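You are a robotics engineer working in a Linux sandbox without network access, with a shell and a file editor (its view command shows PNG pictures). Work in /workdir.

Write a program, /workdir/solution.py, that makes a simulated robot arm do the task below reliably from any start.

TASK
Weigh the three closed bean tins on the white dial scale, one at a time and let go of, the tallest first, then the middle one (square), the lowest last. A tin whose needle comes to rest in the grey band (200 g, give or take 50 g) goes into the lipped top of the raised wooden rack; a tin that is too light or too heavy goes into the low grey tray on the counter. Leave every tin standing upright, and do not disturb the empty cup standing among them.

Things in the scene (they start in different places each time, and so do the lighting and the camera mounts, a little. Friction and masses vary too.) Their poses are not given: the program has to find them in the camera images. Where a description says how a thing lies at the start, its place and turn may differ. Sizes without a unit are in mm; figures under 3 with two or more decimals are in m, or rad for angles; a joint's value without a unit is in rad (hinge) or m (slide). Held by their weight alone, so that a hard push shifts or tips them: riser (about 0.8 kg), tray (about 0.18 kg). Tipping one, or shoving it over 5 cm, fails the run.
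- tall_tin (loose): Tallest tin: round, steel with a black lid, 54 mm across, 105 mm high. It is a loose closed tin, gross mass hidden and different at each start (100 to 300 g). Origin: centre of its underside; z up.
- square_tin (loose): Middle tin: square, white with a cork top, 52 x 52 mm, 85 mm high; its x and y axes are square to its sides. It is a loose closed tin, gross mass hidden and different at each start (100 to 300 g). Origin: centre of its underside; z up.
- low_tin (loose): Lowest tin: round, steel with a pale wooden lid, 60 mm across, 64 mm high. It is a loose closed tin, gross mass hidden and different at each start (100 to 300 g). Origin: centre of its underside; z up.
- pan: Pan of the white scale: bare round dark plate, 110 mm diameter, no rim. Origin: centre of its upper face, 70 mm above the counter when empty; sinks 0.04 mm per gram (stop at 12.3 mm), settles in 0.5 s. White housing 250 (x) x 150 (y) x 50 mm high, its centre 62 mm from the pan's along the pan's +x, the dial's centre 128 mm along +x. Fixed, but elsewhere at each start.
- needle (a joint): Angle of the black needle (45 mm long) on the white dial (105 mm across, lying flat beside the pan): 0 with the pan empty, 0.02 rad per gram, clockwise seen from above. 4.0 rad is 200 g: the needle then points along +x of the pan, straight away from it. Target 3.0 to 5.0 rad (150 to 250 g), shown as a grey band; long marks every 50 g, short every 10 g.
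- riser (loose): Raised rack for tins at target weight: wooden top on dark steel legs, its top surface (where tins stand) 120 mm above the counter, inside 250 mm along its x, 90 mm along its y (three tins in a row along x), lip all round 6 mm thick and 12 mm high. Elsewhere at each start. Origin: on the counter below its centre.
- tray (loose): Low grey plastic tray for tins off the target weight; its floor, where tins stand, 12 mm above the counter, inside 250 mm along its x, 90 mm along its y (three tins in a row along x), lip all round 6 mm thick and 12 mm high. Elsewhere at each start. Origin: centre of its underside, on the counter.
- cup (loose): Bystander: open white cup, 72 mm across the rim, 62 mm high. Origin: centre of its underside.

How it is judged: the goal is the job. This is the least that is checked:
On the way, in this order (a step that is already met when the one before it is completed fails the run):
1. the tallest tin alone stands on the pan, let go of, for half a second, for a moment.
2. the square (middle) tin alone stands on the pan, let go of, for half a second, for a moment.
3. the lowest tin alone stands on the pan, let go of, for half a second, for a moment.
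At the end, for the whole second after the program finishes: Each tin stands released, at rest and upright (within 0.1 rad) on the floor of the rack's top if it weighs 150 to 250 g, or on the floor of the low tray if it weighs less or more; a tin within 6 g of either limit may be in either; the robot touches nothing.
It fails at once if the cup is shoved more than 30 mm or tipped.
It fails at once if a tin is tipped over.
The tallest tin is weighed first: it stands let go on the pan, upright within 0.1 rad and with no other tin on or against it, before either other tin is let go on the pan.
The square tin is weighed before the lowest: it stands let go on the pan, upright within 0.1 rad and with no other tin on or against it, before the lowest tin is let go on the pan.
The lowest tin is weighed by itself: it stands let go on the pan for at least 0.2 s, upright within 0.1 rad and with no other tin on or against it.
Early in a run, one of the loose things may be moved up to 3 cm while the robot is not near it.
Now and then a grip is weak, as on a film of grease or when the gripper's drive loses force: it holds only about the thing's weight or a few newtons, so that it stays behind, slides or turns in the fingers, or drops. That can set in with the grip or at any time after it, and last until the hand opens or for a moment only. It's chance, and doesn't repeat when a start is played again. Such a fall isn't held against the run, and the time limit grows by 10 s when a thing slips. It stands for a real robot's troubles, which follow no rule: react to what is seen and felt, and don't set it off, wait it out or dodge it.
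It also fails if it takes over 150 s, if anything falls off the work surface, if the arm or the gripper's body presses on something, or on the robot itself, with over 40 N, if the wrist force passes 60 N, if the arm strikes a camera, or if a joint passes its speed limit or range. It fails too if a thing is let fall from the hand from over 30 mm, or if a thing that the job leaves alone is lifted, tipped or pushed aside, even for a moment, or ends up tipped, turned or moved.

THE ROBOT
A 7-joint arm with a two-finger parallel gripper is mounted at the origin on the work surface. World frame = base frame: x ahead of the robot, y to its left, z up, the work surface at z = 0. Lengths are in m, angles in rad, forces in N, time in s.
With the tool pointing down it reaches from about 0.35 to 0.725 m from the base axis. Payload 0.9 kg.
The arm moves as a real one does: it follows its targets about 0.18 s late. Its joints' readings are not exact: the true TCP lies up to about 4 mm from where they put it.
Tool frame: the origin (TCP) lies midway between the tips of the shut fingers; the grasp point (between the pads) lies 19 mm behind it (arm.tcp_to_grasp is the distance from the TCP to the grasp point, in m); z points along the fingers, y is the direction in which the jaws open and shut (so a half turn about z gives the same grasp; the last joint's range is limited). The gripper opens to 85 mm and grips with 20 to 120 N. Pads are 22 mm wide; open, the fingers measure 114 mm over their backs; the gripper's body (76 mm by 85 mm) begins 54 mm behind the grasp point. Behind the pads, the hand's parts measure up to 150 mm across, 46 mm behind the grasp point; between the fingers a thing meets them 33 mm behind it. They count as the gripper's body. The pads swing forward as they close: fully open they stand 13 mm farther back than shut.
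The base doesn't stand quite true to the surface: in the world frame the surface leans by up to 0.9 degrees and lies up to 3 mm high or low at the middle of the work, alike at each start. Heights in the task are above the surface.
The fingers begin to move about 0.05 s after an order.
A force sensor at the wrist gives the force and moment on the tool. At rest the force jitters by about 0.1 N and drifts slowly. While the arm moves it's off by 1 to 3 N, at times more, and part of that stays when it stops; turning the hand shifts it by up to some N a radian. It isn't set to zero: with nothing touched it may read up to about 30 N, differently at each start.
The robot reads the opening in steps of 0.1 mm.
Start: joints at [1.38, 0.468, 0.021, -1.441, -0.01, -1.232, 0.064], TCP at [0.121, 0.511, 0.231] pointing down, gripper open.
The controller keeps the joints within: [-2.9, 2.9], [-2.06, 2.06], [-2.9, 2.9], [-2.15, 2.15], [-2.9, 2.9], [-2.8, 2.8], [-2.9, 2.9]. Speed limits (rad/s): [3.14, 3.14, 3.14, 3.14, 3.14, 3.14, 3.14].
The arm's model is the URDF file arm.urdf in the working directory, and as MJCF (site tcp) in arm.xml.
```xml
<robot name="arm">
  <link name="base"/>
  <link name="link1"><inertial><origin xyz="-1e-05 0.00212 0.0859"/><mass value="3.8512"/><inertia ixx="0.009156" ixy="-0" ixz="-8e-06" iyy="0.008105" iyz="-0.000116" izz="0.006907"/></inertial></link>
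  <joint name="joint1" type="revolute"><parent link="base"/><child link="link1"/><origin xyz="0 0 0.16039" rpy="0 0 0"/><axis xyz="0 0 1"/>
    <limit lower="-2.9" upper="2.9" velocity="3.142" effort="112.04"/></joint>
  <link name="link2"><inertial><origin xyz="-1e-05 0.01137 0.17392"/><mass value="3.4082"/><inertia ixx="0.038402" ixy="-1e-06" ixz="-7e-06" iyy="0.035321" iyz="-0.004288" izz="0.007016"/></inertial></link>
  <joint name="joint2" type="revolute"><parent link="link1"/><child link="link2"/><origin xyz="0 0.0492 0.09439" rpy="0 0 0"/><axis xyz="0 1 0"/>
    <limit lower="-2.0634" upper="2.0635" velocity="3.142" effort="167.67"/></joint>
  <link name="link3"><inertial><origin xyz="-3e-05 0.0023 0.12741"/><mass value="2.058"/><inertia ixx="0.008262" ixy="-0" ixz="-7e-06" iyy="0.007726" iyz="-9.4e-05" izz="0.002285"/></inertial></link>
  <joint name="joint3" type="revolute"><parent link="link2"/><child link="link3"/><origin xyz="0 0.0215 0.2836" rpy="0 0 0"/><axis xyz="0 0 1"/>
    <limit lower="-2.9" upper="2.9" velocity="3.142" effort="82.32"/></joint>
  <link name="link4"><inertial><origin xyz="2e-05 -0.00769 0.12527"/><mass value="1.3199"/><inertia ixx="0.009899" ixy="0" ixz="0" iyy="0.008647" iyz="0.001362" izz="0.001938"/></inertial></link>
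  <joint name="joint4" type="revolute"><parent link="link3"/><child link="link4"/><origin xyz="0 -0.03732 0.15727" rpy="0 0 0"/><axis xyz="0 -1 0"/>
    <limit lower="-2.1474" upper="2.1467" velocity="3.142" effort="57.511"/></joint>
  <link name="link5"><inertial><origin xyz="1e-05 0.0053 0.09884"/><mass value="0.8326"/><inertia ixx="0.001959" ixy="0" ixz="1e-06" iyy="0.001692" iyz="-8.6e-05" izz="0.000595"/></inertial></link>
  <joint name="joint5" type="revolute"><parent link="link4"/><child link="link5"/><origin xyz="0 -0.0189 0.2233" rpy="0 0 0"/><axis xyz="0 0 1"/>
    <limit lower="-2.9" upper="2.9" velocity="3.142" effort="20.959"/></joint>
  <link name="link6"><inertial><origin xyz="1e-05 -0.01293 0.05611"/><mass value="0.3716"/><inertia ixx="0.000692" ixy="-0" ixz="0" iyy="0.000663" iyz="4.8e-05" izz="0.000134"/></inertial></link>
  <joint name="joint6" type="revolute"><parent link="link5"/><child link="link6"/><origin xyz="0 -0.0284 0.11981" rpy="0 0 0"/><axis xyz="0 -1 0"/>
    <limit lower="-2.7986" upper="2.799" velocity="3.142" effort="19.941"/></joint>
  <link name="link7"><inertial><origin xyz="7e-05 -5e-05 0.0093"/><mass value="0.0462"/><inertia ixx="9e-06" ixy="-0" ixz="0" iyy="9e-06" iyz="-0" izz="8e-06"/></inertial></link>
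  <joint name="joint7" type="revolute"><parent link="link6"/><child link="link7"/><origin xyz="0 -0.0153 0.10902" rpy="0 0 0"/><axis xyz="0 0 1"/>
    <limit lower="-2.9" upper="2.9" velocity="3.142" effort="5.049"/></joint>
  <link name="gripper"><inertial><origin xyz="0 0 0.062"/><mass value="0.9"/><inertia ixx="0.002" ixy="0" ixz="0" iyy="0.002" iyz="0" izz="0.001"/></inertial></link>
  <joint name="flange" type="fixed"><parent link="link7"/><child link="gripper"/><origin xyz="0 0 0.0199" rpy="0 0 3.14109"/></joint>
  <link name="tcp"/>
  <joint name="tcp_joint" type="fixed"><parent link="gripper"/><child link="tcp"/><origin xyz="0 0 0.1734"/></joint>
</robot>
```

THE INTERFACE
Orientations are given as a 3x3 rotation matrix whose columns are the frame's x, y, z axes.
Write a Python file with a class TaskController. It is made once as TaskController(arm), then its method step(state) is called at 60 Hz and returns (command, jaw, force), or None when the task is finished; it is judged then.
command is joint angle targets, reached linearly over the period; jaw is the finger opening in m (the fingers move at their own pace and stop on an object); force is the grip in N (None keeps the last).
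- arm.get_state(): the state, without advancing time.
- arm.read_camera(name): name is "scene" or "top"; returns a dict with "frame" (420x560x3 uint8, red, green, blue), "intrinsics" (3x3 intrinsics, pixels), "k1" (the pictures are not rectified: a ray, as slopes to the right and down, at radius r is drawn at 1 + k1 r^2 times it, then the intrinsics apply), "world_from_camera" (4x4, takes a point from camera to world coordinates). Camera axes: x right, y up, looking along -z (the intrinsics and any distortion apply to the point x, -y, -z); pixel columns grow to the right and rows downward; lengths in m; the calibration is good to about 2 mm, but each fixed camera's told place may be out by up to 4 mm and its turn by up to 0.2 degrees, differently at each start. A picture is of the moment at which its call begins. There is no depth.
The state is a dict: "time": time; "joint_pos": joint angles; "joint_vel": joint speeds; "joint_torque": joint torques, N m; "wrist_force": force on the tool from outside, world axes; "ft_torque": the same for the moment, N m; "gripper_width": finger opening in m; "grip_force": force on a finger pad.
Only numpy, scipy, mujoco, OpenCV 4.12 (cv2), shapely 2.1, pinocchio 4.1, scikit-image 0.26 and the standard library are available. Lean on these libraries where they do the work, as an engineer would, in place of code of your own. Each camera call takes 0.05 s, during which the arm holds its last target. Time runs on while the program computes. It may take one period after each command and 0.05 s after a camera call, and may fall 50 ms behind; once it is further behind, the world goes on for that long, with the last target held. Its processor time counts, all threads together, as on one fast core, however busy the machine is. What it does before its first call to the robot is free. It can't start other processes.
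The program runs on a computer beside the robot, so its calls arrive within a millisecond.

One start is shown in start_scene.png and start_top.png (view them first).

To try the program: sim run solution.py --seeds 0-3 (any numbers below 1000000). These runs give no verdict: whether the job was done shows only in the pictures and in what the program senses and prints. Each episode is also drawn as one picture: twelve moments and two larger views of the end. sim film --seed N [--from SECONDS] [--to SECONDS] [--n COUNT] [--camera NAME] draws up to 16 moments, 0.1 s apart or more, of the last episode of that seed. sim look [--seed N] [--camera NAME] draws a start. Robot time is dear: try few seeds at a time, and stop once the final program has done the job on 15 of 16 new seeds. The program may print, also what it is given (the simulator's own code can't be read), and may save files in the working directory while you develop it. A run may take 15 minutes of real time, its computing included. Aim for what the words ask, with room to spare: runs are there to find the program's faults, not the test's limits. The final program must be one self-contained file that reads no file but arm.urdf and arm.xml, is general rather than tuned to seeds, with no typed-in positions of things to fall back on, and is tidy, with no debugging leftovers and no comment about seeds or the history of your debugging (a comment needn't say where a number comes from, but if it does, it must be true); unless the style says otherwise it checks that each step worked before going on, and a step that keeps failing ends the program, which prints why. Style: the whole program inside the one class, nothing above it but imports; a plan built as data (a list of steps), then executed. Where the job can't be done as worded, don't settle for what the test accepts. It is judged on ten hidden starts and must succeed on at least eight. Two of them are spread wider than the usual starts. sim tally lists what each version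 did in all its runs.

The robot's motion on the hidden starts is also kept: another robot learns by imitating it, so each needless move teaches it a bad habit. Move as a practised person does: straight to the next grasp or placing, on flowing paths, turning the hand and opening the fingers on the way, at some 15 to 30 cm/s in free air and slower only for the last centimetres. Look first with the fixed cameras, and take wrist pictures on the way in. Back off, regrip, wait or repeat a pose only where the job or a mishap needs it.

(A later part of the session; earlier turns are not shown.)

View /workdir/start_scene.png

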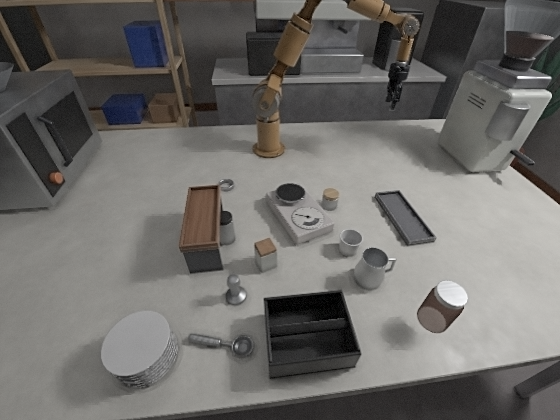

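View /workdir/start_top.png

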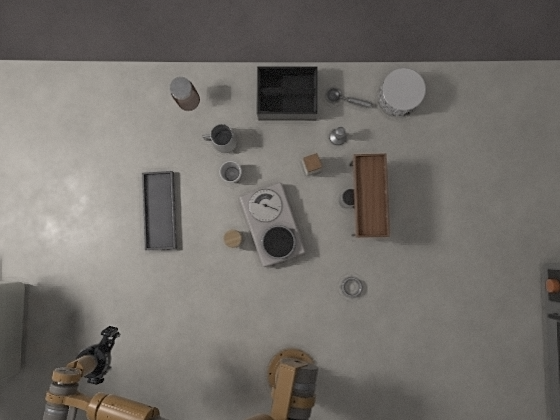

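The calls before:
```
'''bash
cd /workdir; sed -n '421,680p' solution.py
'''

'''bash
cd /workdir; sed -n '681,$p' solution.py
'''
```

```text
        """The height, up to a limit, at which a tin would rest at this spot."""
        solids = self.solids(self.TINS)
        under = self.distance(np.c_[[spot] * len(solids), solids[:, 7]], solids).diagonal() <= 0
        top = solids[under & (solids[:, 7] < below), 7].max(initial=0)
        return top - 0.008 * (top == self.scale.floor)

    def find_again(self, tin, views):
        """Looks for a dropped tin, standing or lying, among the edges that are new since the first pictures."""
        for view, first in zip(views, self.first_views):
            change = sum(np.linalg.norm(view.slopes[channel] - first.slopes[channel], axis=2) for channel in view.slopes)
            new = cv2.dilate((cv2.blur(change, (3, 3)) > 0.05).astype(np.float32), np.ones((3, 3)))
            view.slopes = {channel: slope * new[..., None] for channel, slope in view.slopes.items()}
        others = np.array([other.pose[:2] for other in self.tins if other is not tin])
        found = []
        for base in self.RESTING_HEIGHTS:
            standing = SimpleNamespace(**{**vars(tin), "base": base})
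            lid, body = self.lying_parts(standing)
            for model in (standing, lid):
                masks = self.masks(model, views)
                for guess in self.proposals(model, views[0], masks[0], 4):
                    floor = self.floor_under(guess[:2], base + 0.02)
                    borne = -0.013 < base - floor < (0.013 if floor and model is lid else 0.005)
                    if not borne or np.linalg.norm(others - guess[:2], axis=1).min() < 0.035 or np.hypot(*guess[:2]) > 0.83:
                        continue
                    pose, score, _ = self.search(model, views, masks, guess, 0.009, 0.35)
                    if model is lid:
                        ends = [self.search(body, views, masks, pose + (0, 0, turn), 0.003, 0.15) for turn in (0, np.pi)]
                        pose, fit, _ = max(ends, key=lambda end: end[1] * end[2])
                        pose[:2] -= self.turned(np.array([self.HOLD_DEPTH - lid.shape[0, 0], 0]), pose[2])
                        score = (score + fit * tin.score / 0.55) / 2
                    else:
                        pose = self.refine(model, views, masks, pose)
                    found.append((score, pose, base, model is lid))
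        score, pose, base, lying = max(found, key=lambda entry: entry[0], default=(0, None, 0, False))
        if score > 0.55 * tin.score:
            tin.pose, tin.base = pose, base
            self.set_lying(tin, lying)
        return score > 0.55 * tin.score

    def find_clutter(self, view):
        """Map of the distance to whatever else shows fine detail or strong edges on the counter."""
        shade = np.log(cv2.GaussianBlur(view.grey, (3, 3), 0.6) + 8)
        window = np.ones((7, 7), np.uint8)
        detail = cv2.morphologyEx(shade, cv2.MORPH_CLOSE, window) - cv2.morphologyEx(shade, cv2.MORPH_OPEN, window)
        detail = np.maximum(detail / 0.22, cv2.morphologyEx(shade, cv2.MORPH_GRADIENT, window[:3, :3]) / 0.42)
        detail *= cv2.erode(self.in_sight(view, 0.0), window)
        busy = self.sample(detail, self.plan_view(view, 0.06)[0]) > 1
        busy = binary_fill_holes(cv2.morphologyEx(busy.astype(np.uint8), cv2.MORPH_CLOSE, window[:5, :5]))
        for blob in regionprops(label(busy)):
            if blob.area < 12 or blob.axis_minor_length < 4.5:  # a speck, or the edge of a shadow
                busy[tuple(blob.coords.T)] = False
        return cv2.distanceTransform((~busy).astype(np.uint8), cv2.DIST_L2, 5) * self.CELL - 0.006

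    @staticmethod
    def fine_detail(image):
        image = image.astype(np.float32)
        return cv2.GaussianBlur(image, (0, 0), 1.2) - cv2.GaussianBlur(image, (0, 0), 4.0)

    def draw_dial(self):
        """Patterns, a millimetre to the pixel, of the dial's grey band and of the needle at each weight."""
        x, y = np.meshgrid(np.arange(-50, 51), np.arange(-50, 51))
        radius = np.hypot(x, y)
        inside = np.minimum(8.5 - np.abs(radius - 31), (1 - np.abs(np.arctan2(y, x))) * radius)
        needles = []
        for grams in self.DIAL_RANGE:
            along, across = np.moveaxis(self.turned(np.stack([x, y], -1), 0.02 * grams - 4.0), -1, 0)
            needle = np.clip(np.minimum(2 - np.abs(across), 28 - np.abs(along - 16.5)), 0, 1)
            needles.append(self.fine_detail(needle) * (radius > 7) * (radius < 46))
        return SimpleNamespace(band=self.fine_detail(np.clip(inside + 0.5, 0, 1)) * (radius < 46),
                               needles=np.reshape(needles, (len(needles), -1)))

    def read_needle(self, view):
        """The weight in grams that one picture shows, and how clearly it does (0 to 1)."""
        pose, dial = self.scale.pose, self.dial
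        flat = np.stack(np.meshgrid(np.arange(-55, 56), np.arange(-55, 56)), -1) * 1e-3 + (0.128, 0)
        heights = np.full((111, 111), self.NEEDLE_HEIGHT)
        pixels = self.project(view, np.dstack([self.turned(flat, pose[2]) + pose[:2], heights]))
        visible = cv2.erode(self.sample(self.in_sight(view, self.NEEDLE_HEIGHT), pixels), np.ones((3, 3)))
        ink = self.fine_detail(-np.log(self.sample(view.grey, pixels) + 8)) * visible
        i, j = cv2.minMaxLoc(cv2.matchTemplate(ink, dial.band, cv2.TM_CCORR))[3]
        patch, band = ink[j:j + 101, i:i + 101], dial.band * visible[j:j + 101, i:i + 101]
        patch -= band * np.sum(patch * band) / (np.sum(band ** 2) + 1e-6)
        strength = dial.needles @ ink[5:-5, 5:-5].ravel() / np.sum(dial.needles[0] ** 2)
        best = strength.argmax()
        return self.DIAL_RANGE[best], strength[best] - np.roll(strength, -best)[20:-20].max()

    def read_scale(self, views):
        """The weight that the clearest picture, and any that agrees with it, shows; None if none is clear."""
        grams, clarity = np.array([self.read_needle(view) for view in views]).T
        clarity[np.abs(grams - grams[clarity.argmax()]) > 6] = 0
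        return np.average(grams, weights=clarity ** 2) if clarity.sum() > 0.15 else None

    def distance(self, points, solids):
        """Signed distance from every point to every solid."""
        local = np.abs(self.turned(points[..., None, :2] - solids[:, :2], -solids[:, 2])) - solids[:, 3:5]
        flat = np.hypot(*np.moveaxis(np.maximum(local, 0), -1, 0)) + np.minimum(local.max(-1), 0) - solids[:, 5]
        upright = np.maximum(solids[:, 6] - points[..., 2:], points[..., 2:] - solids[:, 7])
        return np.hypot(np.maximum(flat, 0), np.maximum(upright, 0)) + np.minimum(np.maximum(flat, upright), 0)

    # ------------------------------------------------------------------ the arm and the hand

    def describe_hand(self, opening):
        """Spheres (x, y, z, radius) that fill the hand and the wrist, about the grasp point."""
        shut = (self.OPEN - opening) / 2 * 1e3
        quarter = [(4, 38, 6, 8), (4, 50 - shut, shut / 2 - 2, 8), (4, 50 - shut, -12, 8), (4, 51 - shut, -23, 9),
                   (4, 56 - shut, -33, 11), (4, 60 - shut / 2, -46, 15), (5, 30, -48, 15),
                   (28, 11, -64, 10), (28, 32, -64, 10), (18, 22, -84, 21)]
        spheres = [(a * x, b * y, z, r) for x, y, z, r in quarter for a in (-1, 1) for b in (-1, 1)]
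        spheres += [(0, -55, -70, 18), (0, 55, -70, 18)]
        spheres += [(0, 0, -z, r) for z, r in ((112, 45), (145, 45), (185, 48), (230, 52), (285, 62))]
        return np.array(spheres) * 1e-3

    def frames(self, poses):
        """Grasp points and tool axes of hand poses. A leaning hand stands back, clear of the lid."""
        yaw, lean = poses[..., 3], poses[..., 4]
        c, s, upright, leaning = np.cos(yaw), np.sin(yaw), np.cos(lean), np.sin(lean)
        axes = np.stack([c * upright, s * upright, leaning, s, -c, 0 * c, c * leaning, s * leaning, -upright], -1)
        axes = axes.reshape(*yaw.shape, 3, 3).swapaxes(-1, -2)
        setback = 0.007 * np.minimum(np.abs(lean) / 0.8, 1)
        return poses[..., :3] - axes[..., 2] * setback[..., None], axes

    def forward(self, joints):
        self.data.qpos[:] = joints
        mujoco.mj_kinematics(self.model, self.data)
        axes = self.data.site_xmat[0].reshape(3, 3)
        return self.data.site_xpos[0].copy(), axes.copy()

    def joint_path(self, poses):
        """Joint angles along hand poses, starting from the present target; None if the arm cannot keep to them."""
        points, axes = self.frames(poses)
        points[:, 2] += self.counter_height(points)
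        tips = points + axes[..., 2] * self.arm.tcp_to_grasp
        jacobian, damping = np.zeros((6, 7)), 1e-5 * np.eye(6)
        joints, path = self.joints.copy(), [self.joints]
        for tip, wanted, pace in zip(tips[1:], axes[1:], np.linalg.norm(np.diff(poses, axis=0) * self.METRIC, axis=1)):
            for pull in (4 * pace, 0.0):
                point, actual = self.forward(joints)
                mujoco.mj_comPos(self.model, self.data)
                mujoco.mj_jacSite(self.model, self.data, jacobian[:3], jacobian[3:], 0)
                twist = wanted @ actual.T
                error = np.array([*(tip - point), *((twist - twist.T)[(2, 0, 1), (1, 2, 0)] / 2)])
                posture = -pull * np.array([0, 0, joints[2], 0, 0, 0, 8 * (joints[6] - np.clip(joints[6], -2.2, 2.2))])
                joints = joints + posture + jacobian.T @ np.linalg.solve(jacobian @ jacobian.T + damping,
                                                                         error - jacobian @ posture)
            elbow_up = self.data.body("link4").xpos[2] > 0.34 and joints[3] < -0.2
            in_range = np.all(np.abs(joints) < self.model.jnt_range[:, 1] - 0.02)
            if np.linalg.norm(error[:3]) > 0.003 or not elbow_up or not in_range:
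                return None
            path.append(joints)
        return np.array(path)

    def robot_corners(self, joints):
        """Convex shapes that cover the arm and the hand."""
        tip, axes = self.forward(joints)
        cube = np.array([(x, y, z) for x in (-1, 1) for y in (-1, 1) for z in (-1, 1)])
        links = self.data.xpos
        shapes = [np.vstack([links[a] + cube * size, links[b] + cube * size])
                  for a, b, size in ((1, 2, 0.07), (2, 4, 0.065), (4, 4, 0.085), (4, 6, 0.052), (6, 6, 0.07), (6, 7, 0.042))]
        finger = self.state["gripper_width"] / 2 + 0.007
        for centre, half in (((0, 0, -0.13), (0.038, 0.043, 0.058)), ((0, 0, -0.075), (0.02, finger + 0.025, 0.025)),
                             ((0, finger, -0.03), (0.012, 0.008, 0.027)), ((0, -finger, -0.03), (0.012, 0.008, 0.027))):
            shapes.append(tip + (cube * half + centre) @ axes.T)
        return shapes

    # ------------------------------------------------------------------ choosing poses and paths

    def room(self, centres, radii, without):
        """The least gap between each set of spheres and everything on the counter."""
        solids = self.solids(without)
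        low, high = centres.reshape(-1, 3).min(0)[:2], centres.reshape(-1, 3).max(0)[:2]
        apart = np.linalg.norm(solids[:, :2] - np.clip(solids[:, :2], low, high), axis=1)
        solids = solids[apart < np.hypot(solids[:, 3], solids[:, 4]) + solids[:, 5] + 0.07]
        cells = (centres[..., :2] - self.WORK_AREA[::2]) / self.CELL
        beside = map_coordinates(self.clutter, [cells[..., 1], cells[..., 0]], order=1, mode="nearest")
        gaps = np.hypot(np.maximum(beside, 0), np.maximum(centres[..., 2] - self.CLUTTER_HEIGHT, 0))
        gaps = np.minimum(gaps, self.distance(centres.astype(np.float32), solids.astype(np.float32)).min(-1, initial=1))
        return (np.minimum(gaps, centres[..., 2]) - radii).min(-1)

    def hand_room(self, poses, without=()):
        points, axes = self.frames(poses)
        centres = points[..., None, :] + self.hand_spheres[:, :3] @ axes.swapaxes(-1, -2)
        return self.room(centres, self.hand_spheres[:, 3], without)

    def tin_room(self, tin, poses, upright):
        """The gap around a held tin, which hangs straight when the hand's lean is the upright one."""
        half = tin.width / 2
        ring = self.RING[::2] * (half - 0.006)
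        if tin.period:
            ring = ring / np.abs(self.RING[::2]).max(1, keepdims=True)
        rims = [(x, y, depth, 0.006) for x, y in ring for depth in (0.006, tin.height - 0.006)]
        spheres = np.array(rims + [(0, 0, depth, half) for depth in np.linspace(half, tin.height - half, 3)])
        pitched = poses.copy()
        pitched[..., 4] -= upright
        offsets = (spheres[:, :3] - (0, 0, self.HOLD_DEPTH)) @ self.frames(pitched)[1].swapaxes(-1, -2)
        return self.room(poses[..., None, :3] + offsets, spheres[:, 3], [tin.name])

    @staticmethod
    def upright_lean(tin, pose):
        """The lean at which a tin taken in this hand pose hangs lid up."""
        return pose[4] + tin.lying * np.copysign(np.pi / 2, np.cos(pose[3] - tin.pose[2]))

    def backed_off(self, poses, distance=0.05):
        poses = poses.copy()
        poses[..., :3] -= self.frames(poses)[1][..., 2] * distance
        return poses

    def drawn_out(self, tin, poses):
        """Hand poses with the tin drawn, toward the side the hand leans to, clear of the rack's top."""
        rack = self.things["rack"]
        away = np.zeros_like(poses)
        away[:, :2] = -np.sign(poses[:, 4:]) * np.c_[np.cos(poses[:, 3]), np.sin(poses[:, 3])]
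        tries = poses + np.arange(0, 0.08, 0.005)[:, None, None] * away
        beyond = np.abs(self.turned(tries[..., :2] - rack.pose[:2], -rack.pose[2])) - rack.solids[0, 3:5]
        free = np.linalg.norm(np.maximum(beyond, 0), axis=-1) > tin.width / 2 + 0.018
        free |= (poses[:, 2] > rack.floor) | tin.lying
        return tries[free.argmax(0), np.arange(len(poses))]

    def strain(self, tin, poses):
        """How crowded and how near the ends of the arm's reach it is to take or leave a tin in each pose."""
        out = self.drawn_out(tin, poses)
        empty = np.stack([poses, self.backed_off(poses, 0.025), self.backed_off(poses), out + 0.04 * self.UP])
        laden = np.stack([out + rise * self.UP for rise in (0.03, 0.06, 0.09)])
        upright = self.upright_lean(tin, poses.T)
        gaps = (self.hand_room(empty, [tin.name]).min(0), self.tin_room(tin, laden, upright).min(0))
        points, axes = self.frames(np.stack([poses, self.backed_off(poses) + 0.02 * self.UP, laden[1]]))
        wrists = points - 0.284 * axes[..., 2]
        span = np.linalg.norm(wrists - (0, 0, 0.255), axis=-1)
        faults = [(0.016 - gaps[0]) / 0.006, (0.014 - gaps[1]) / 0.008,
                  (span.max(0) - 0.755) / 0.01, (0.405 - span.min(0)) / 0.01,
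                  (np.abs(wrists[..., 1]).max(0) - self.WORK_AREA[3] + 0.08) / 0.04]
        return np.sum(np.maximum(faults, 0) ** 2, 0)

    def choose(self, tin, spots, leans, yaw=None, turns=24):
        """The easiest hand poses, best first, for a tin standing at one of the spots (x, y, base, cost).

        leans holds (lean, cost) pairs; the hand's yaw is the given one plus a multiple of 1 / turns turns.
        """
        ranked = []
        for lean, lean_cost in sorted(leans, key=lambda pair: pair[1]):
            for x, y, base, spot_cost in sorted(spots, key=lambda spot: spot[3]):
                if ranked and min(cost for cost, _ in ranked) < lean_cost + spot_cost:
                    break
                bearing = np.arctan2(y, x)
                yaws = self.wrapped(yaw - bearing + np.arange(turns) * 2 * np.pi / turns, 2 * np.pi)
                yaws = yaws[np.abs(yaws) < 2.7]
                if not len(yaws):
                    continue
                poses = np.array([(x, y, base + tin.hold, bearing + a, lean) for a in yaws])
                costs = self.strain(tin, poses) + 0.1 * np.abs(poses[:, 3] - self.hand[3]) + 0.06 * yaws ** 2
                ranked += zip(costs + lean_cost + spot_cost, poses)
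        ranked.sort(key=lambda pair: pair[0])
        return ranked[:12]

    def rounded(self, corners, radii):
        """Closely spaced hand poses along a polyline whose corners are rounded off."""
        lengths = np.linalg.norm(np.diff(corners, axis=0) * self.METRIC, axis=1) + 1e-9
        share = 1 / np.maximum(radii[:-1] + radii[1:], lengths)
        t = np.linspace(0, 1, 20)[:, None]
        curve = [corners[:1]]
        for k in range(1, len(corners) - 1):
```

```text
            before = (corners[k - 1] - corners[k]) * radii[k] * share[k - 1]
            after = (corners[k + 1] - corners[k]) * radii[k] * share[k]
            curve.append(corners[k] + (1 - t) ** 2 * before + t ** 2 * after)
        curve = np.vstack(curve + [corners[-1:]])
        along = self.along(curve)
        marks = (1 - np.cos(np.linspace(0, np.pi, int(along[-1] / 0.008) + 12))) / 2 * along[-1]
        return self.between(marks, along, curve)

    def along(self, poses):
        return np.r_[0, np.cumsum(np.linalg.norm(np.diff(poses, axis=0) * self.METRIC, axis=1))]

    @staticmethod
    def between(marks, along, rows):
        return np.stack([np.interp(marks, along, column) for column in rows.T], -1)

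    def route(self, lead_out, lead_in, tin=None):
        """The lowest clear arch from the end of one straight piece to the start of the other."""
        def room(poses):
            if tin is None:
                return self.hand_room(poses)
            return np.minimum(self.hand_room(poses, [tin.name]), self.tin_room(tin, poses, lead_in[0][4]))

        ends = np.array([lead_out[-1], lead_in[0]])
        tightest = room(ends[:, None] + np.arange(0, 0.12, 0.02)[:, None] * self.UP).min(1)
        head, tail = self.along(np.array(lead_out))[-1], self.along(np.array(lead_in))[-1]
        gap = np.linalg.norm(ends[0, :2] - ends[1, :2])
        rises = min(0.03, gap / 2) * np.array([len(lead_out) > 1, len(lead_in) > 1])
        for level in np.arange((ends[:, 2] + rises).min(), 0.42, 0.02):
            tops = ends.copy()
            tops[:, 2] = np.maximum(ends[:, 2] + rises, level)
            middle = tops.mean(0)
            if gap > 0.2:  # bow outward where a straight line would pass too near the base
                middle[:2] *= max(1, (0.41 + 0.25 * np.abs(np.sin(middle[4]))) / np.linalg.norm(middle[:2]))
            for sweep in (0.14, 0.06):
                corners = np.array([*lead_out, tops[0], middle, tops[1], *lead_in])
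                radii = np.array([0] + [0.004] * (len(lead_out) - 1) + [sweep] * 3 + [0.004] * (len(lead_in) - 1) + [0])
                poses = self.rounded(corners, radii)
                along = self.along(poses)
                free = poses[(along >= head) & (along <= along[-1] - tail)][::2]
                apart = np.linalg.norm(free[:, None, :2] - ends[:, :2], axis=2)
                if not len(free) or np.all(room(free) > np.minimum(0.025, (tightest - 0.003 + 0.2 * apart).min(1))):
                    joints = self.joint_path(poses)
                    return None if joints is None else (poses, joints)
        return None

    def timed(self, poses, joints, end_speed, slow_ends):
        """Times at which to pass the poses: brisk in free air, slow over the last centimetres."""
        along = self.along(poses)
        steps = np.diff(along)
        heading = np.gradient(poses * self.METRIC, along, axis=0)
        bend = np.linalg.norm(np.gradient(heading, along, axis=0), axis=1)
        limit = np.min([np.full(len(along), self.SPEED), np.sqrt(1.2 / (bend + 1e-6)),
                        self.JOINT_SPEED / (np.abs(np.gradient(joints, along, axis=0)).max(1) + 1e-6),
                        np.where(along < slow_ends[0], 0.06, np.inf),
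                        end_speed + 4 * np.maximum(along[-1] - along - slow_ends[1], 0)], 0)
        limit[[0, -1]] = 0
        for k, step in enumerate(steps):
            limit[k + 1] = min(limit[k + 1], np.sqrt(limit[k] ** 2 + 2 * self.ACCELERATION * step))
        for k in reversed(range(len(steps))):
            limit[k] = min(limit[k], np.sqrt(limit[k + 1] ** 2 + 2 * self.ACCELERATION * steps[k]))
        return np.r_[0, np.cumsum(2 * steps / (limit[:-1] + limit[1:]))]

    # ------------------------------------------------------------------ moving

    def command(self):
        return self.joints, self.jaw, self.force

    def pause(self, seconds, until=None):
        """Holds still; returns whether the awaited condition came true in time."""
        end = self.state["time"] + seconds
        while self.state["time"] < end:
            yield self.command()
            if until and until():
                return True
        return False

    def bumped(self, upward=14.0):
        """Whether the wrist force has jumped. Comparing with a moment ago takes out the sensor's offset and drift."""
        forces = np.array(self.forces)
        jump = forces[-1] - np.median(forces[:16], axis=0)
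        return jump[2] > upward or np.hypot(*jump[:2]) > 10

    def stop_here(self):
        """Takes the arm's measured place as its target, so that it presses no further."""
        self.joints = np.array(self.state["joint_pos"])
        tip, axes = self.forward(self.joints)
        yaw, bearing = np.arctan2(axes[0, 1], -axes[1, 1]), np.arctan2(tip[1], tip[0])
        self.hand = np.array([0, 0, 0, bearing + self.wrapped(yaw - bearing, 2 * np.pi), self.hand[4]])
        self.hand[:3] = tip - axes[:, 2] * self.arm.tcp_to_grasp - self.frames(self.hand)[0]
        self.hand[2] -= self.counter_height(self.hand)

    def plan_glance(self, target, path, times, along):
        """The last good moment on a path to check the target, the camera to do it, and the things to check."""
        nearby = [thing for thing in self.loose_things() if thing is target or (
            target.name in self.TINS and self.distance(np.r_[target.pose[:2], target.height], self.placed(thing)).min() < 0.1)]
        for distance in (0.09, 0.14, 0.2, 0.28):
            if distance < along[-1] - 0.03:
                moment = np.interp(along[-1] - distance, along, times)
                share, camera = self.best_camera(target, self.between(moment - self.LAG, times, path[1]))
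                if share > 0.4:
                    return moment, camera, nearby
        return np.inf, None, []

    def follow(self, path, end_speed=0.1, slow_ends=(0.0, 0.0), watch=None, target=None):
        """Runs along a path; returns None at its end, or the news that cut it short.

        watch(distance left) may give such news. The target is looked at once more on the way in.
        """
        times, along = self.timed(*path, end_speed, slow_ends), self.along(path[0])
        speeds = np.gradient(along, times)
        glance, camera, nearby = self.plan_glance(target, path, times, along) if target else (np.inf, None, [])
        self.forces.extend([self.forces[-1]] * self.forces.maxlen)
        clock, rate, left, news = 0.0, 1.0, along[-1], None
        while clock < times[-1] and rate > 0:
            wary_speed = 0.025 + 4 * max(left - 0.045, 0) if self.wary else np.inf
            clock += min(rate, wary_speed / np.interp(clock, times, speeds)) * self.PERIOD
            left = along[-1] - np.interp(clock, times, along)
            looking = clock >= glance
            lead = 0.025 * looking  # the arm holds its target while the picture is taken
            self.hand, self.joints = (self.between(clock + lead, times, rows) for rows in path)
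            yield self.command()
            if watch and news != "lost":
                news = watch(left) or news
            if news in ("touch", "weak"):
                self.stop_here()
                break
            if looking:
                clock, glance = clock + 0.05, np.inf
                if self.track(nearby, [self.look(camera)]):
                    news = news or "moved"
            rate -= 0.08 * bool(news)
        return news

    def move_through(self, *goals, **options):
        """A short move through hand poses, in space that is known to be free."""
        poses = self.rounded(np.array([self.hand, *goals]), np.array([0] + [0.04] * (len(goals) - 1) + [0]))
        if self.along(poses)[-1] < 0.001:
            return None
        joints = self.joint_path(poses)
        if joints is None:
            raise self.Mishap("the hand cannot get there")
        return (yield from self.follow((poses, joints), **options))

    def find_path(self, ranked, lead_out, lead_in, tin=None):
        """A path to the best of the ranked hand poses that can be got to."""
        for cost, goal in ranked:
            path = cost < 25 and self.route(lead_out, lead_in(goal), tin)
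            if path:
                return path
        raise self.Mishap("there is no clear way for the hand")

    def clear_view(self):
        """The hand's moves, each further out of the cameras' way, for when something cannot be seen."""
        def back_off():
            yield from self.move_through(self.backed_off(self.hand, 0.07 * bool(self.around)))
            self.around = None

        def swing(bearing):
            goal = np.array([0.42 * np.cos(bearing), 0.42 * np.sin(bearing), 0.28, bearing, 0])
            yield from self.follow(self.find_path([(0, goal)], [self.hand], lambda pose: [pose]))

        bearing = np.arctan2(self.hand[1], self.hand[0])
        side = np.copysign(0.8, bearing)
        return [back_off(), swing(bearing - side), swing(-1.6 * side)]

    # ------------------------------------------------------------------ handling a tin

    def loose_things(self):
        return [thing for thing in self.things.values()
                if thing is not self.scale and thing.pose is not None and thing.base == 0]

    def refresh(self, without=None):
        """Looks with both cameras for loose things that have been moved."""
        views = self.look_with_both()
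        self.track([thing for thing in self.loose_things() if thing is not without], views)
        return views

    def spots(self, tin, place):
        """Where the tin may stand (x, y, base, cost). Shelves fill from the far end, so nothing is reached over."""
        if place is self.scale:
            return [(*place.pose[:2], place.floor - 0.004, 0)]
        outward = self.turned(np.array([1.0, 0]), place.pose[2])
        outward *= np.sign(outward @ place.pose[:2])
        others = [other.pose[:2] for other in self.tins if other is not tin and other.base == place.floor]
        spots = [place.pose[:2] + outward * offset for offset in (-0.081, -0.005, 0.071)]
        free = [spot for spot in spots if all(np.linalg.norm(spot - other) > 0.06 for other in others)]
        to_follow = len(self.tins) - 1 - self.TINS.index(tin.name)
        return [(*spot, place.floor, 1.2 * abs(k - to_follow)) for k, spot in enumerate(free)]

    def stands_on(self, tin, place):
        tolerance = 0.025 if place is self.scale else 0.012
        return not tin.lying and any(np.linalg.norm(tin.pose[:2] - spot[:2]) < tolerance
                                     and abs(tin.base - spot[2]) < 0.01 for spot in self.spots(tin, place))

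    def placings(self, tin, place, leans):
        standing = SimpleNamespace(**vars(tin))
        self.set_lying(standing, False)
        turns = 4 if tin.period and place is not self.scale else 24
        return self.choose(standing, self.spots(tin, place), leans, place.pose[2], turns)

    def grasps(self, tin, leans):
        spot = [(*tin.pose[:2], tin.base, 0)]
        if not tin.lying:
            return self.choose(tin, spot, leans, tin.pose[2], 4 if tin.period else 24)
        ranked = []  # a fallen tin is taken from its lid's side, so that a quarter turn of the hand stands it up
        for lean in self.LEANS[self.LEANS >= 0]:
            for sign, yaw in ((1, tin.pose[2] + np.pi), (-1, tin.pose[2])):
                for cost, pose in self.choose(tin, spot, [(sign * lean, abs(lean - np.pi / 4))], yaw, 1):
                    setting_down = self.placings(tin, self.scale, [(self.upright_lean(tin, pose), 0)])
                    ranked.append((cost + setting_down[0][0], pose))
        return sorted(ranked, key=lambda pair: pair[0])

    def roomiest_grasps(self, tin, leans):
        """The jaw opening and the ranked hand poses: fully open, unless it is too tight around the tin for that."""
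        wide = self.grasps(tin, leans)
        if wide and wide[0][0] > 2:
            opening = tin.width + 0.02
            self.hand_spheres = self.describe_hand(opening)
            narrow = self.grasps(tin, leans)
            self.hand_spheres = self.describe_hand(self.OPEN)
            if narrow[0][0] < wide[0][0] - 1:
                return opening, narrow
        return self.OPEN, wide

    def reach(self, tin, place):
        """Brings the open hand around the tin. At the pan the hand takes the lean that the shelf needs."""
        leans = [(lean, 0.15 * bool(lean) + abs(lean)) for lean in self.LEANS]
        seat = np.r_[tin.pose[:2], tin.base + tin.hold, self.hand[3:]]
        if self.stands_on(tin, self.scale):
            costs = self.strain(tin, np.array([np.r_[seat[:4], lean] for lean in self.LEANS]))
            costs += 0.5 * np.abs(self.LEANS) + 0.3 * (self.LEANS != self.hand[4])
            for _, pose in self.placings(tin, place, zip(self.LEANS, costs))[:1]:
                seat[4], leans = pose[4], [(pose[4], 0)]
        if self.around is not tin or tin.lying or np.linalg.norm(seat[:2] - self.hand[:2]) > 0.012:
            yield from self.approach(tin, leans)
        elif np.linalg.norm((seat - self.hand) * self.METRIC) > 0.006:
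            yield from self.move_through(seat)
        else:
            return
        yield from self.pause(0.06)

    def approach(self, tin, leans):
        for _ in range(self.TRIES):
            lead_out = [self.hand, self.backed_off(self.hand)] if self.around else [self.hand]
            self.jaw, ranked = self.roomiest_grasps(tin, leans)
            path = self.find_path(ranked, lead_out, lambda goal: [self.backed_off(goal), goal])
            news = yield from self.follow(path, 0.06, watch=lambda _: self.bumped() and "touch",
                                          target=None if tin.lying else tin)
            self.around = None if news == "moved" else tin
            if not news:
                return
            if news == "touch":
                raise self.Mishap("the hand met something on its way to the tin")
        raise self.Mishap("things keep moving")

    def grip(self, tin):
        self.jaw = 0.0
        yield self.command()
        if tin.base == 0:
            self.refresh(without=tin)
        yield from self.pause(0.7, lambda: self.state["grip_force"] > 0.6 * self.GRIP)
        yield from self.pause(0.05)
        self.held = SimpleNamespace(width=self.state["gripper_width"], force=self.state["grip_force"], hand=self.hand,
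                                    sag=self.hand[2] - tin.base - tin.hold,
                                    leans=[(self.upright_lean(tin, self.hand), 0)])
        self.wary = tin.lying
        self.in_fingers = abs(self.held.width - tin.width) < (0.008 if tin.lying else 0.005)
        if not self.in_fingers or self.held.force < 0.6 * self.GRIP:
            raise self.Mishap("the fingers have no firm hold of the tin")

    def feel(self, left):
        """Watches the held tin. One that has shifted in the fingers may hang lower, so it is lowered warily."""
        width, force, held = self.state["gripper_width"], self.state["grip_force"], self.held
        if width < held.width - 0.008:
            self.jaw, held.lost_over = self.OPEN, self.forward(self.state["joint_pos"])[0][:2]
            return "lost"
        if self.bumped(5.0) if left < (0.05 if self.wary else 0.02) else self.bumped():
            return "touch"
        self.wary |= abs(force - held.force) > 3 or abs(width - held.width) > 0.0005
        if force < 0.75 * held.force:
            if np.linalg.norm(self.hand[:3] - held.hand[:3]) < 0.04:
                return "weak"
            self.force = self.FULL_GRIP
        elif force > 2 * self.GRIP:
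            self.force = self.GRIP
        return None

    def check_hold(self, tin, news):
        """Ends a carry on news of a failed grip; a tin that has barely been lifted is first lowered again."""
        if news == "weak":
            yield from self.move_through(self.held.hand, end_speed=0.03, watch=lambda _: self.bumped(8.0) and "touch")
            yield from self.pause(0.15)
            self.aloft = False
            raise self.Mishap("the grip gave way as the tin was lifted")
        self.in_fingers = False
        if news == "lost":
            self.around, self.aloft, spot = None, False, self.held.lost_over
            if np.linalg.norm(spot - tin.pose[:2]) > 0.05:
                tin.pose, tin.base = np.r_[spot, self.hand[3]], self.floor_under(spot, self.hand[2] - tin.hold + 0.04)
                self.set_lying(tin, False)
            raise self.Mishap("the tin slipped out of the fingers")

    def lift_off(self, tin):
        """The start of a carry: straight up, or first slid out along the counter from under the rack."""
        out = self.drawn_out(tin, self.hand[None])[0]
        if np.all(out == self.hand):
            return [self.hand, self.hand + 0.03 * self.UP], 0.0
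        if self.things["rack"].solids[0, 6] - tin.height > 0.02:
            return [self.hand, self.hand + 0.008 * self.UP, out + 0.015 * self.UP, out + 0.03 * self.UP], 0.0
        slide = np.linalg.norm(out - self.hand)
        return [self.hand, out - 0.0015 * self.UP, out + 0.03 * self.UP], slide

    def carry(self, tin, place):
        """Lifts the tin, takes it to the place and lowers it until it is borne."""
        lead_out, slide = self.lift_off(tin)
        to_pan = place is self.scale
        for _ in range(self.TRIES):
            ranked = [(cost, goal + self.held.sag * self.UP) for cost, goal in self.placings(tin, place, self.held.leans)]
            path = self.find_path(ranked, lead_out, lambda goal: [goal + 0.03 * self.UP, goal - 0.004 * self.UP], tin)
            self.aloft = True
            news = yield from self.follow(path, 0.02, (slide, 0.008), self.feel, None if to_pan else place)
            if not news and to_pan:
                yield from self.pause(0.1)
                news = self.feel(0) or "touch"  # the pan gives way, so no touch is felt there
            elif not news:
                news = yield from self.move_through(self.hand - 0.012 * self.UP, end_speed=0.012, slow_ends=(0, 1),
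                                                    watch=self.feel)
            yield from self.check_hold(tin, news)
            short = self.hand[:3] - path[0][-1, :3]
            arrived = news != "moved" and np.linalg.norm(short[:2]) < 0.01 and short[2] < 0.045
            if news == "touch" and not (arrived and short[2] < 0.012):  # too early: has the place been moved?
                before = place.pose
                self.refresh(without=tin)
                arrived &= place.pose is before
            if arrived:
                tin.pose, tin.base, self.aloft = self.hand[[0, 1, 3]], place.floor, False
                self.set_lying(tin, False)
                if not news:
                    raise self.Mishap("the tin was not felt to touch down")
                return
            lead_out, slide = [self.hand] + [self.hand + 0.03 * self.UP] * (news == "touch"), 0.0
        raise self.Mishap("the tin cannot be brought to its place")

    def let_go(self, tin):
        self.jaw, self.force, self.wary = self.OPEN, self.GRIP, False
        if not (yield from self.pause(1.5, lambda: self.state["gripper_width"] > tin.width + 0.012)):
            raise self.Mishap("the fingers do not open")

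    def transfer(self, tin, place):
        """Moves the tin to a place, by way of the pan if the hand has to change its lean."""
        for _ in range(2):
            if self.stands_on(tin, place):
                return
            from_pan = self.stands_on(tin, self.scale)
            yield from self.reach(tin, place)
            yield from self.grip(tin)
            direct = (from_pan or place is self.scale
                      or any(cost < 3 for cost, _ in self.placings(tin, place, self.held.leans)))
            yield from self.carry(tin, place if direct else self.scale)
            yield from self.let_go(tin)

    def rested_weight(self):
        """The scale's reading once it has stopped changing; None if the needle cannot be seen."""
        grams = self.read_scale(self.refresh())
        for _ in range(8):
            if grams is None:
                break
            yield from self.pause(0.3)
            before, grams = grams, self.read_scale(self.look_with_both())
            if grams is not None and abs(grams - before) < 2.5:
                return grams
        return None

    def recover(self, tin, attempt):
        """After a mishap: opens the hand and, unless the tin is known to stand between the fingers, finds it again."""
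        if self.aloft:
            raise self.Mishap("the tin cannot be set down, and is not let fall")
        yield from self.let_go(tin)
        in_fingers, self.in_fingers = self.in_fingers, False
        if in_fingers:
            return
        for level, move in enumerate(self.clear_view()):
            yield from move
            if level == 0 and attempt > 2:
                continue
            yield from self.pause(0.25)
            views = self.refresh(without=tin)
            pose = self.see_in_place(tin, views, 0.036, 0.75)
            if pose is not None:
                tin.pose = pose
                return
            if level > 0 and self.find_again(tin, views):
                for _ in range(10):
                    before = tin.pose
                    yield from self.pause(0.2)
                    if self.find_again(tin, self.look_with_both()) and np.linalg.norm(tin.pose[:2] - before[:2]) < 0.005:
                        return
        raise self.Mishap("the tin is nowhere to be seen at rest")

    # ------------------------------------------------------------------ the plan and its steps

    def survey(self):
        yield self.command()
        views = self.look_with_both()
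        self.align_cameras(views, self.find_things(views))
        self.clutter = self.find_clutter(views[0])
        self.first_views = views

    def put_on_pan(self, tin):
        yield from self.transfer(tin, self.scale)

    def weigh(self, tin):
        """Reads the needle at rest. A steeply leaning hand straightens up while the needle settles."""
        yield from self.transfer(tin, self.scale)
        settled = self.state["time"] + 0.8
        if self.around is tin and abs(self.hand[4]) > 0.3:
            yield from self.move_through(np.r_[self.hand[:4], 0])
        yield from self.pause(settled - self.state["time"])
        grams = yield from self.rested_weight()
        for move in self.clear_view():
            if grams is None:
                yield from move
                yield from self.pause(0.25)
                grams = yield from self.rested_weight()
        if grams is None:
            raise self.Mishap("the needle cannot be read")
        if grams < 80:
            raise self.Mishap("the scale does not show the weight of a tin")
        tin.shelf = self.things["rack" if 150 <= grams <= 250 else "tray"]
        tin.base = self.scale.floor - 4e-5 * grams
        print(f"The {tin.name} tin weighs {grams:.0f} g: into the {tin.shelf.name}.")
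        yield self.command()

    def shelve(self, tin):
        yield from self.transfer(tin, tin.shelf)

    def confirm(self, tin):
        """With the hand drawn back, sees that the tin stands on its shelf."""
        yield from self.transfer(tin, tin.shelf)
        if self.around:
            yield from self.move_through(self.backed_off(self.hand, 0.07))
            yield from self.pause(0.2)
            self.around = None
        if self.see_in_place(tin, self.look_with_both(), 0.012, 0.5) is None:
            raise self.Mishap("the tin is not seen standing on its shelf")

    def make_plan(self):
        return ([(self.survey, None)]
                + [(action, tin) for tin in self.tins for action in (self.put_on_pan, self.weigh, self.shelve)]
                + [(self.confirm, tin) for tin in self.tins])

    def execute(self):
        """Carries out the plan. A step that fails is tried again; one that keeps failing ends the program."""
        self.stop_here()
        for action, tin in self.plan:
            title = action.__name__ + (f" ({tin.name} tin)" if tin else "")
            for attempt in range(self.TRIES):
                try:
                    if attempt and tin:
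                        yield from self.recover(tin, attempt)
                    yield from action(tin) if tin else action()
                    break
                except self.Mishap as mishap:
                    print(f"{self.state['time']:.1f} s, {title}: {mishap}.")
            else:
                print(f"Giving up: {title} failed {self.TRIES} times.")
                return
```

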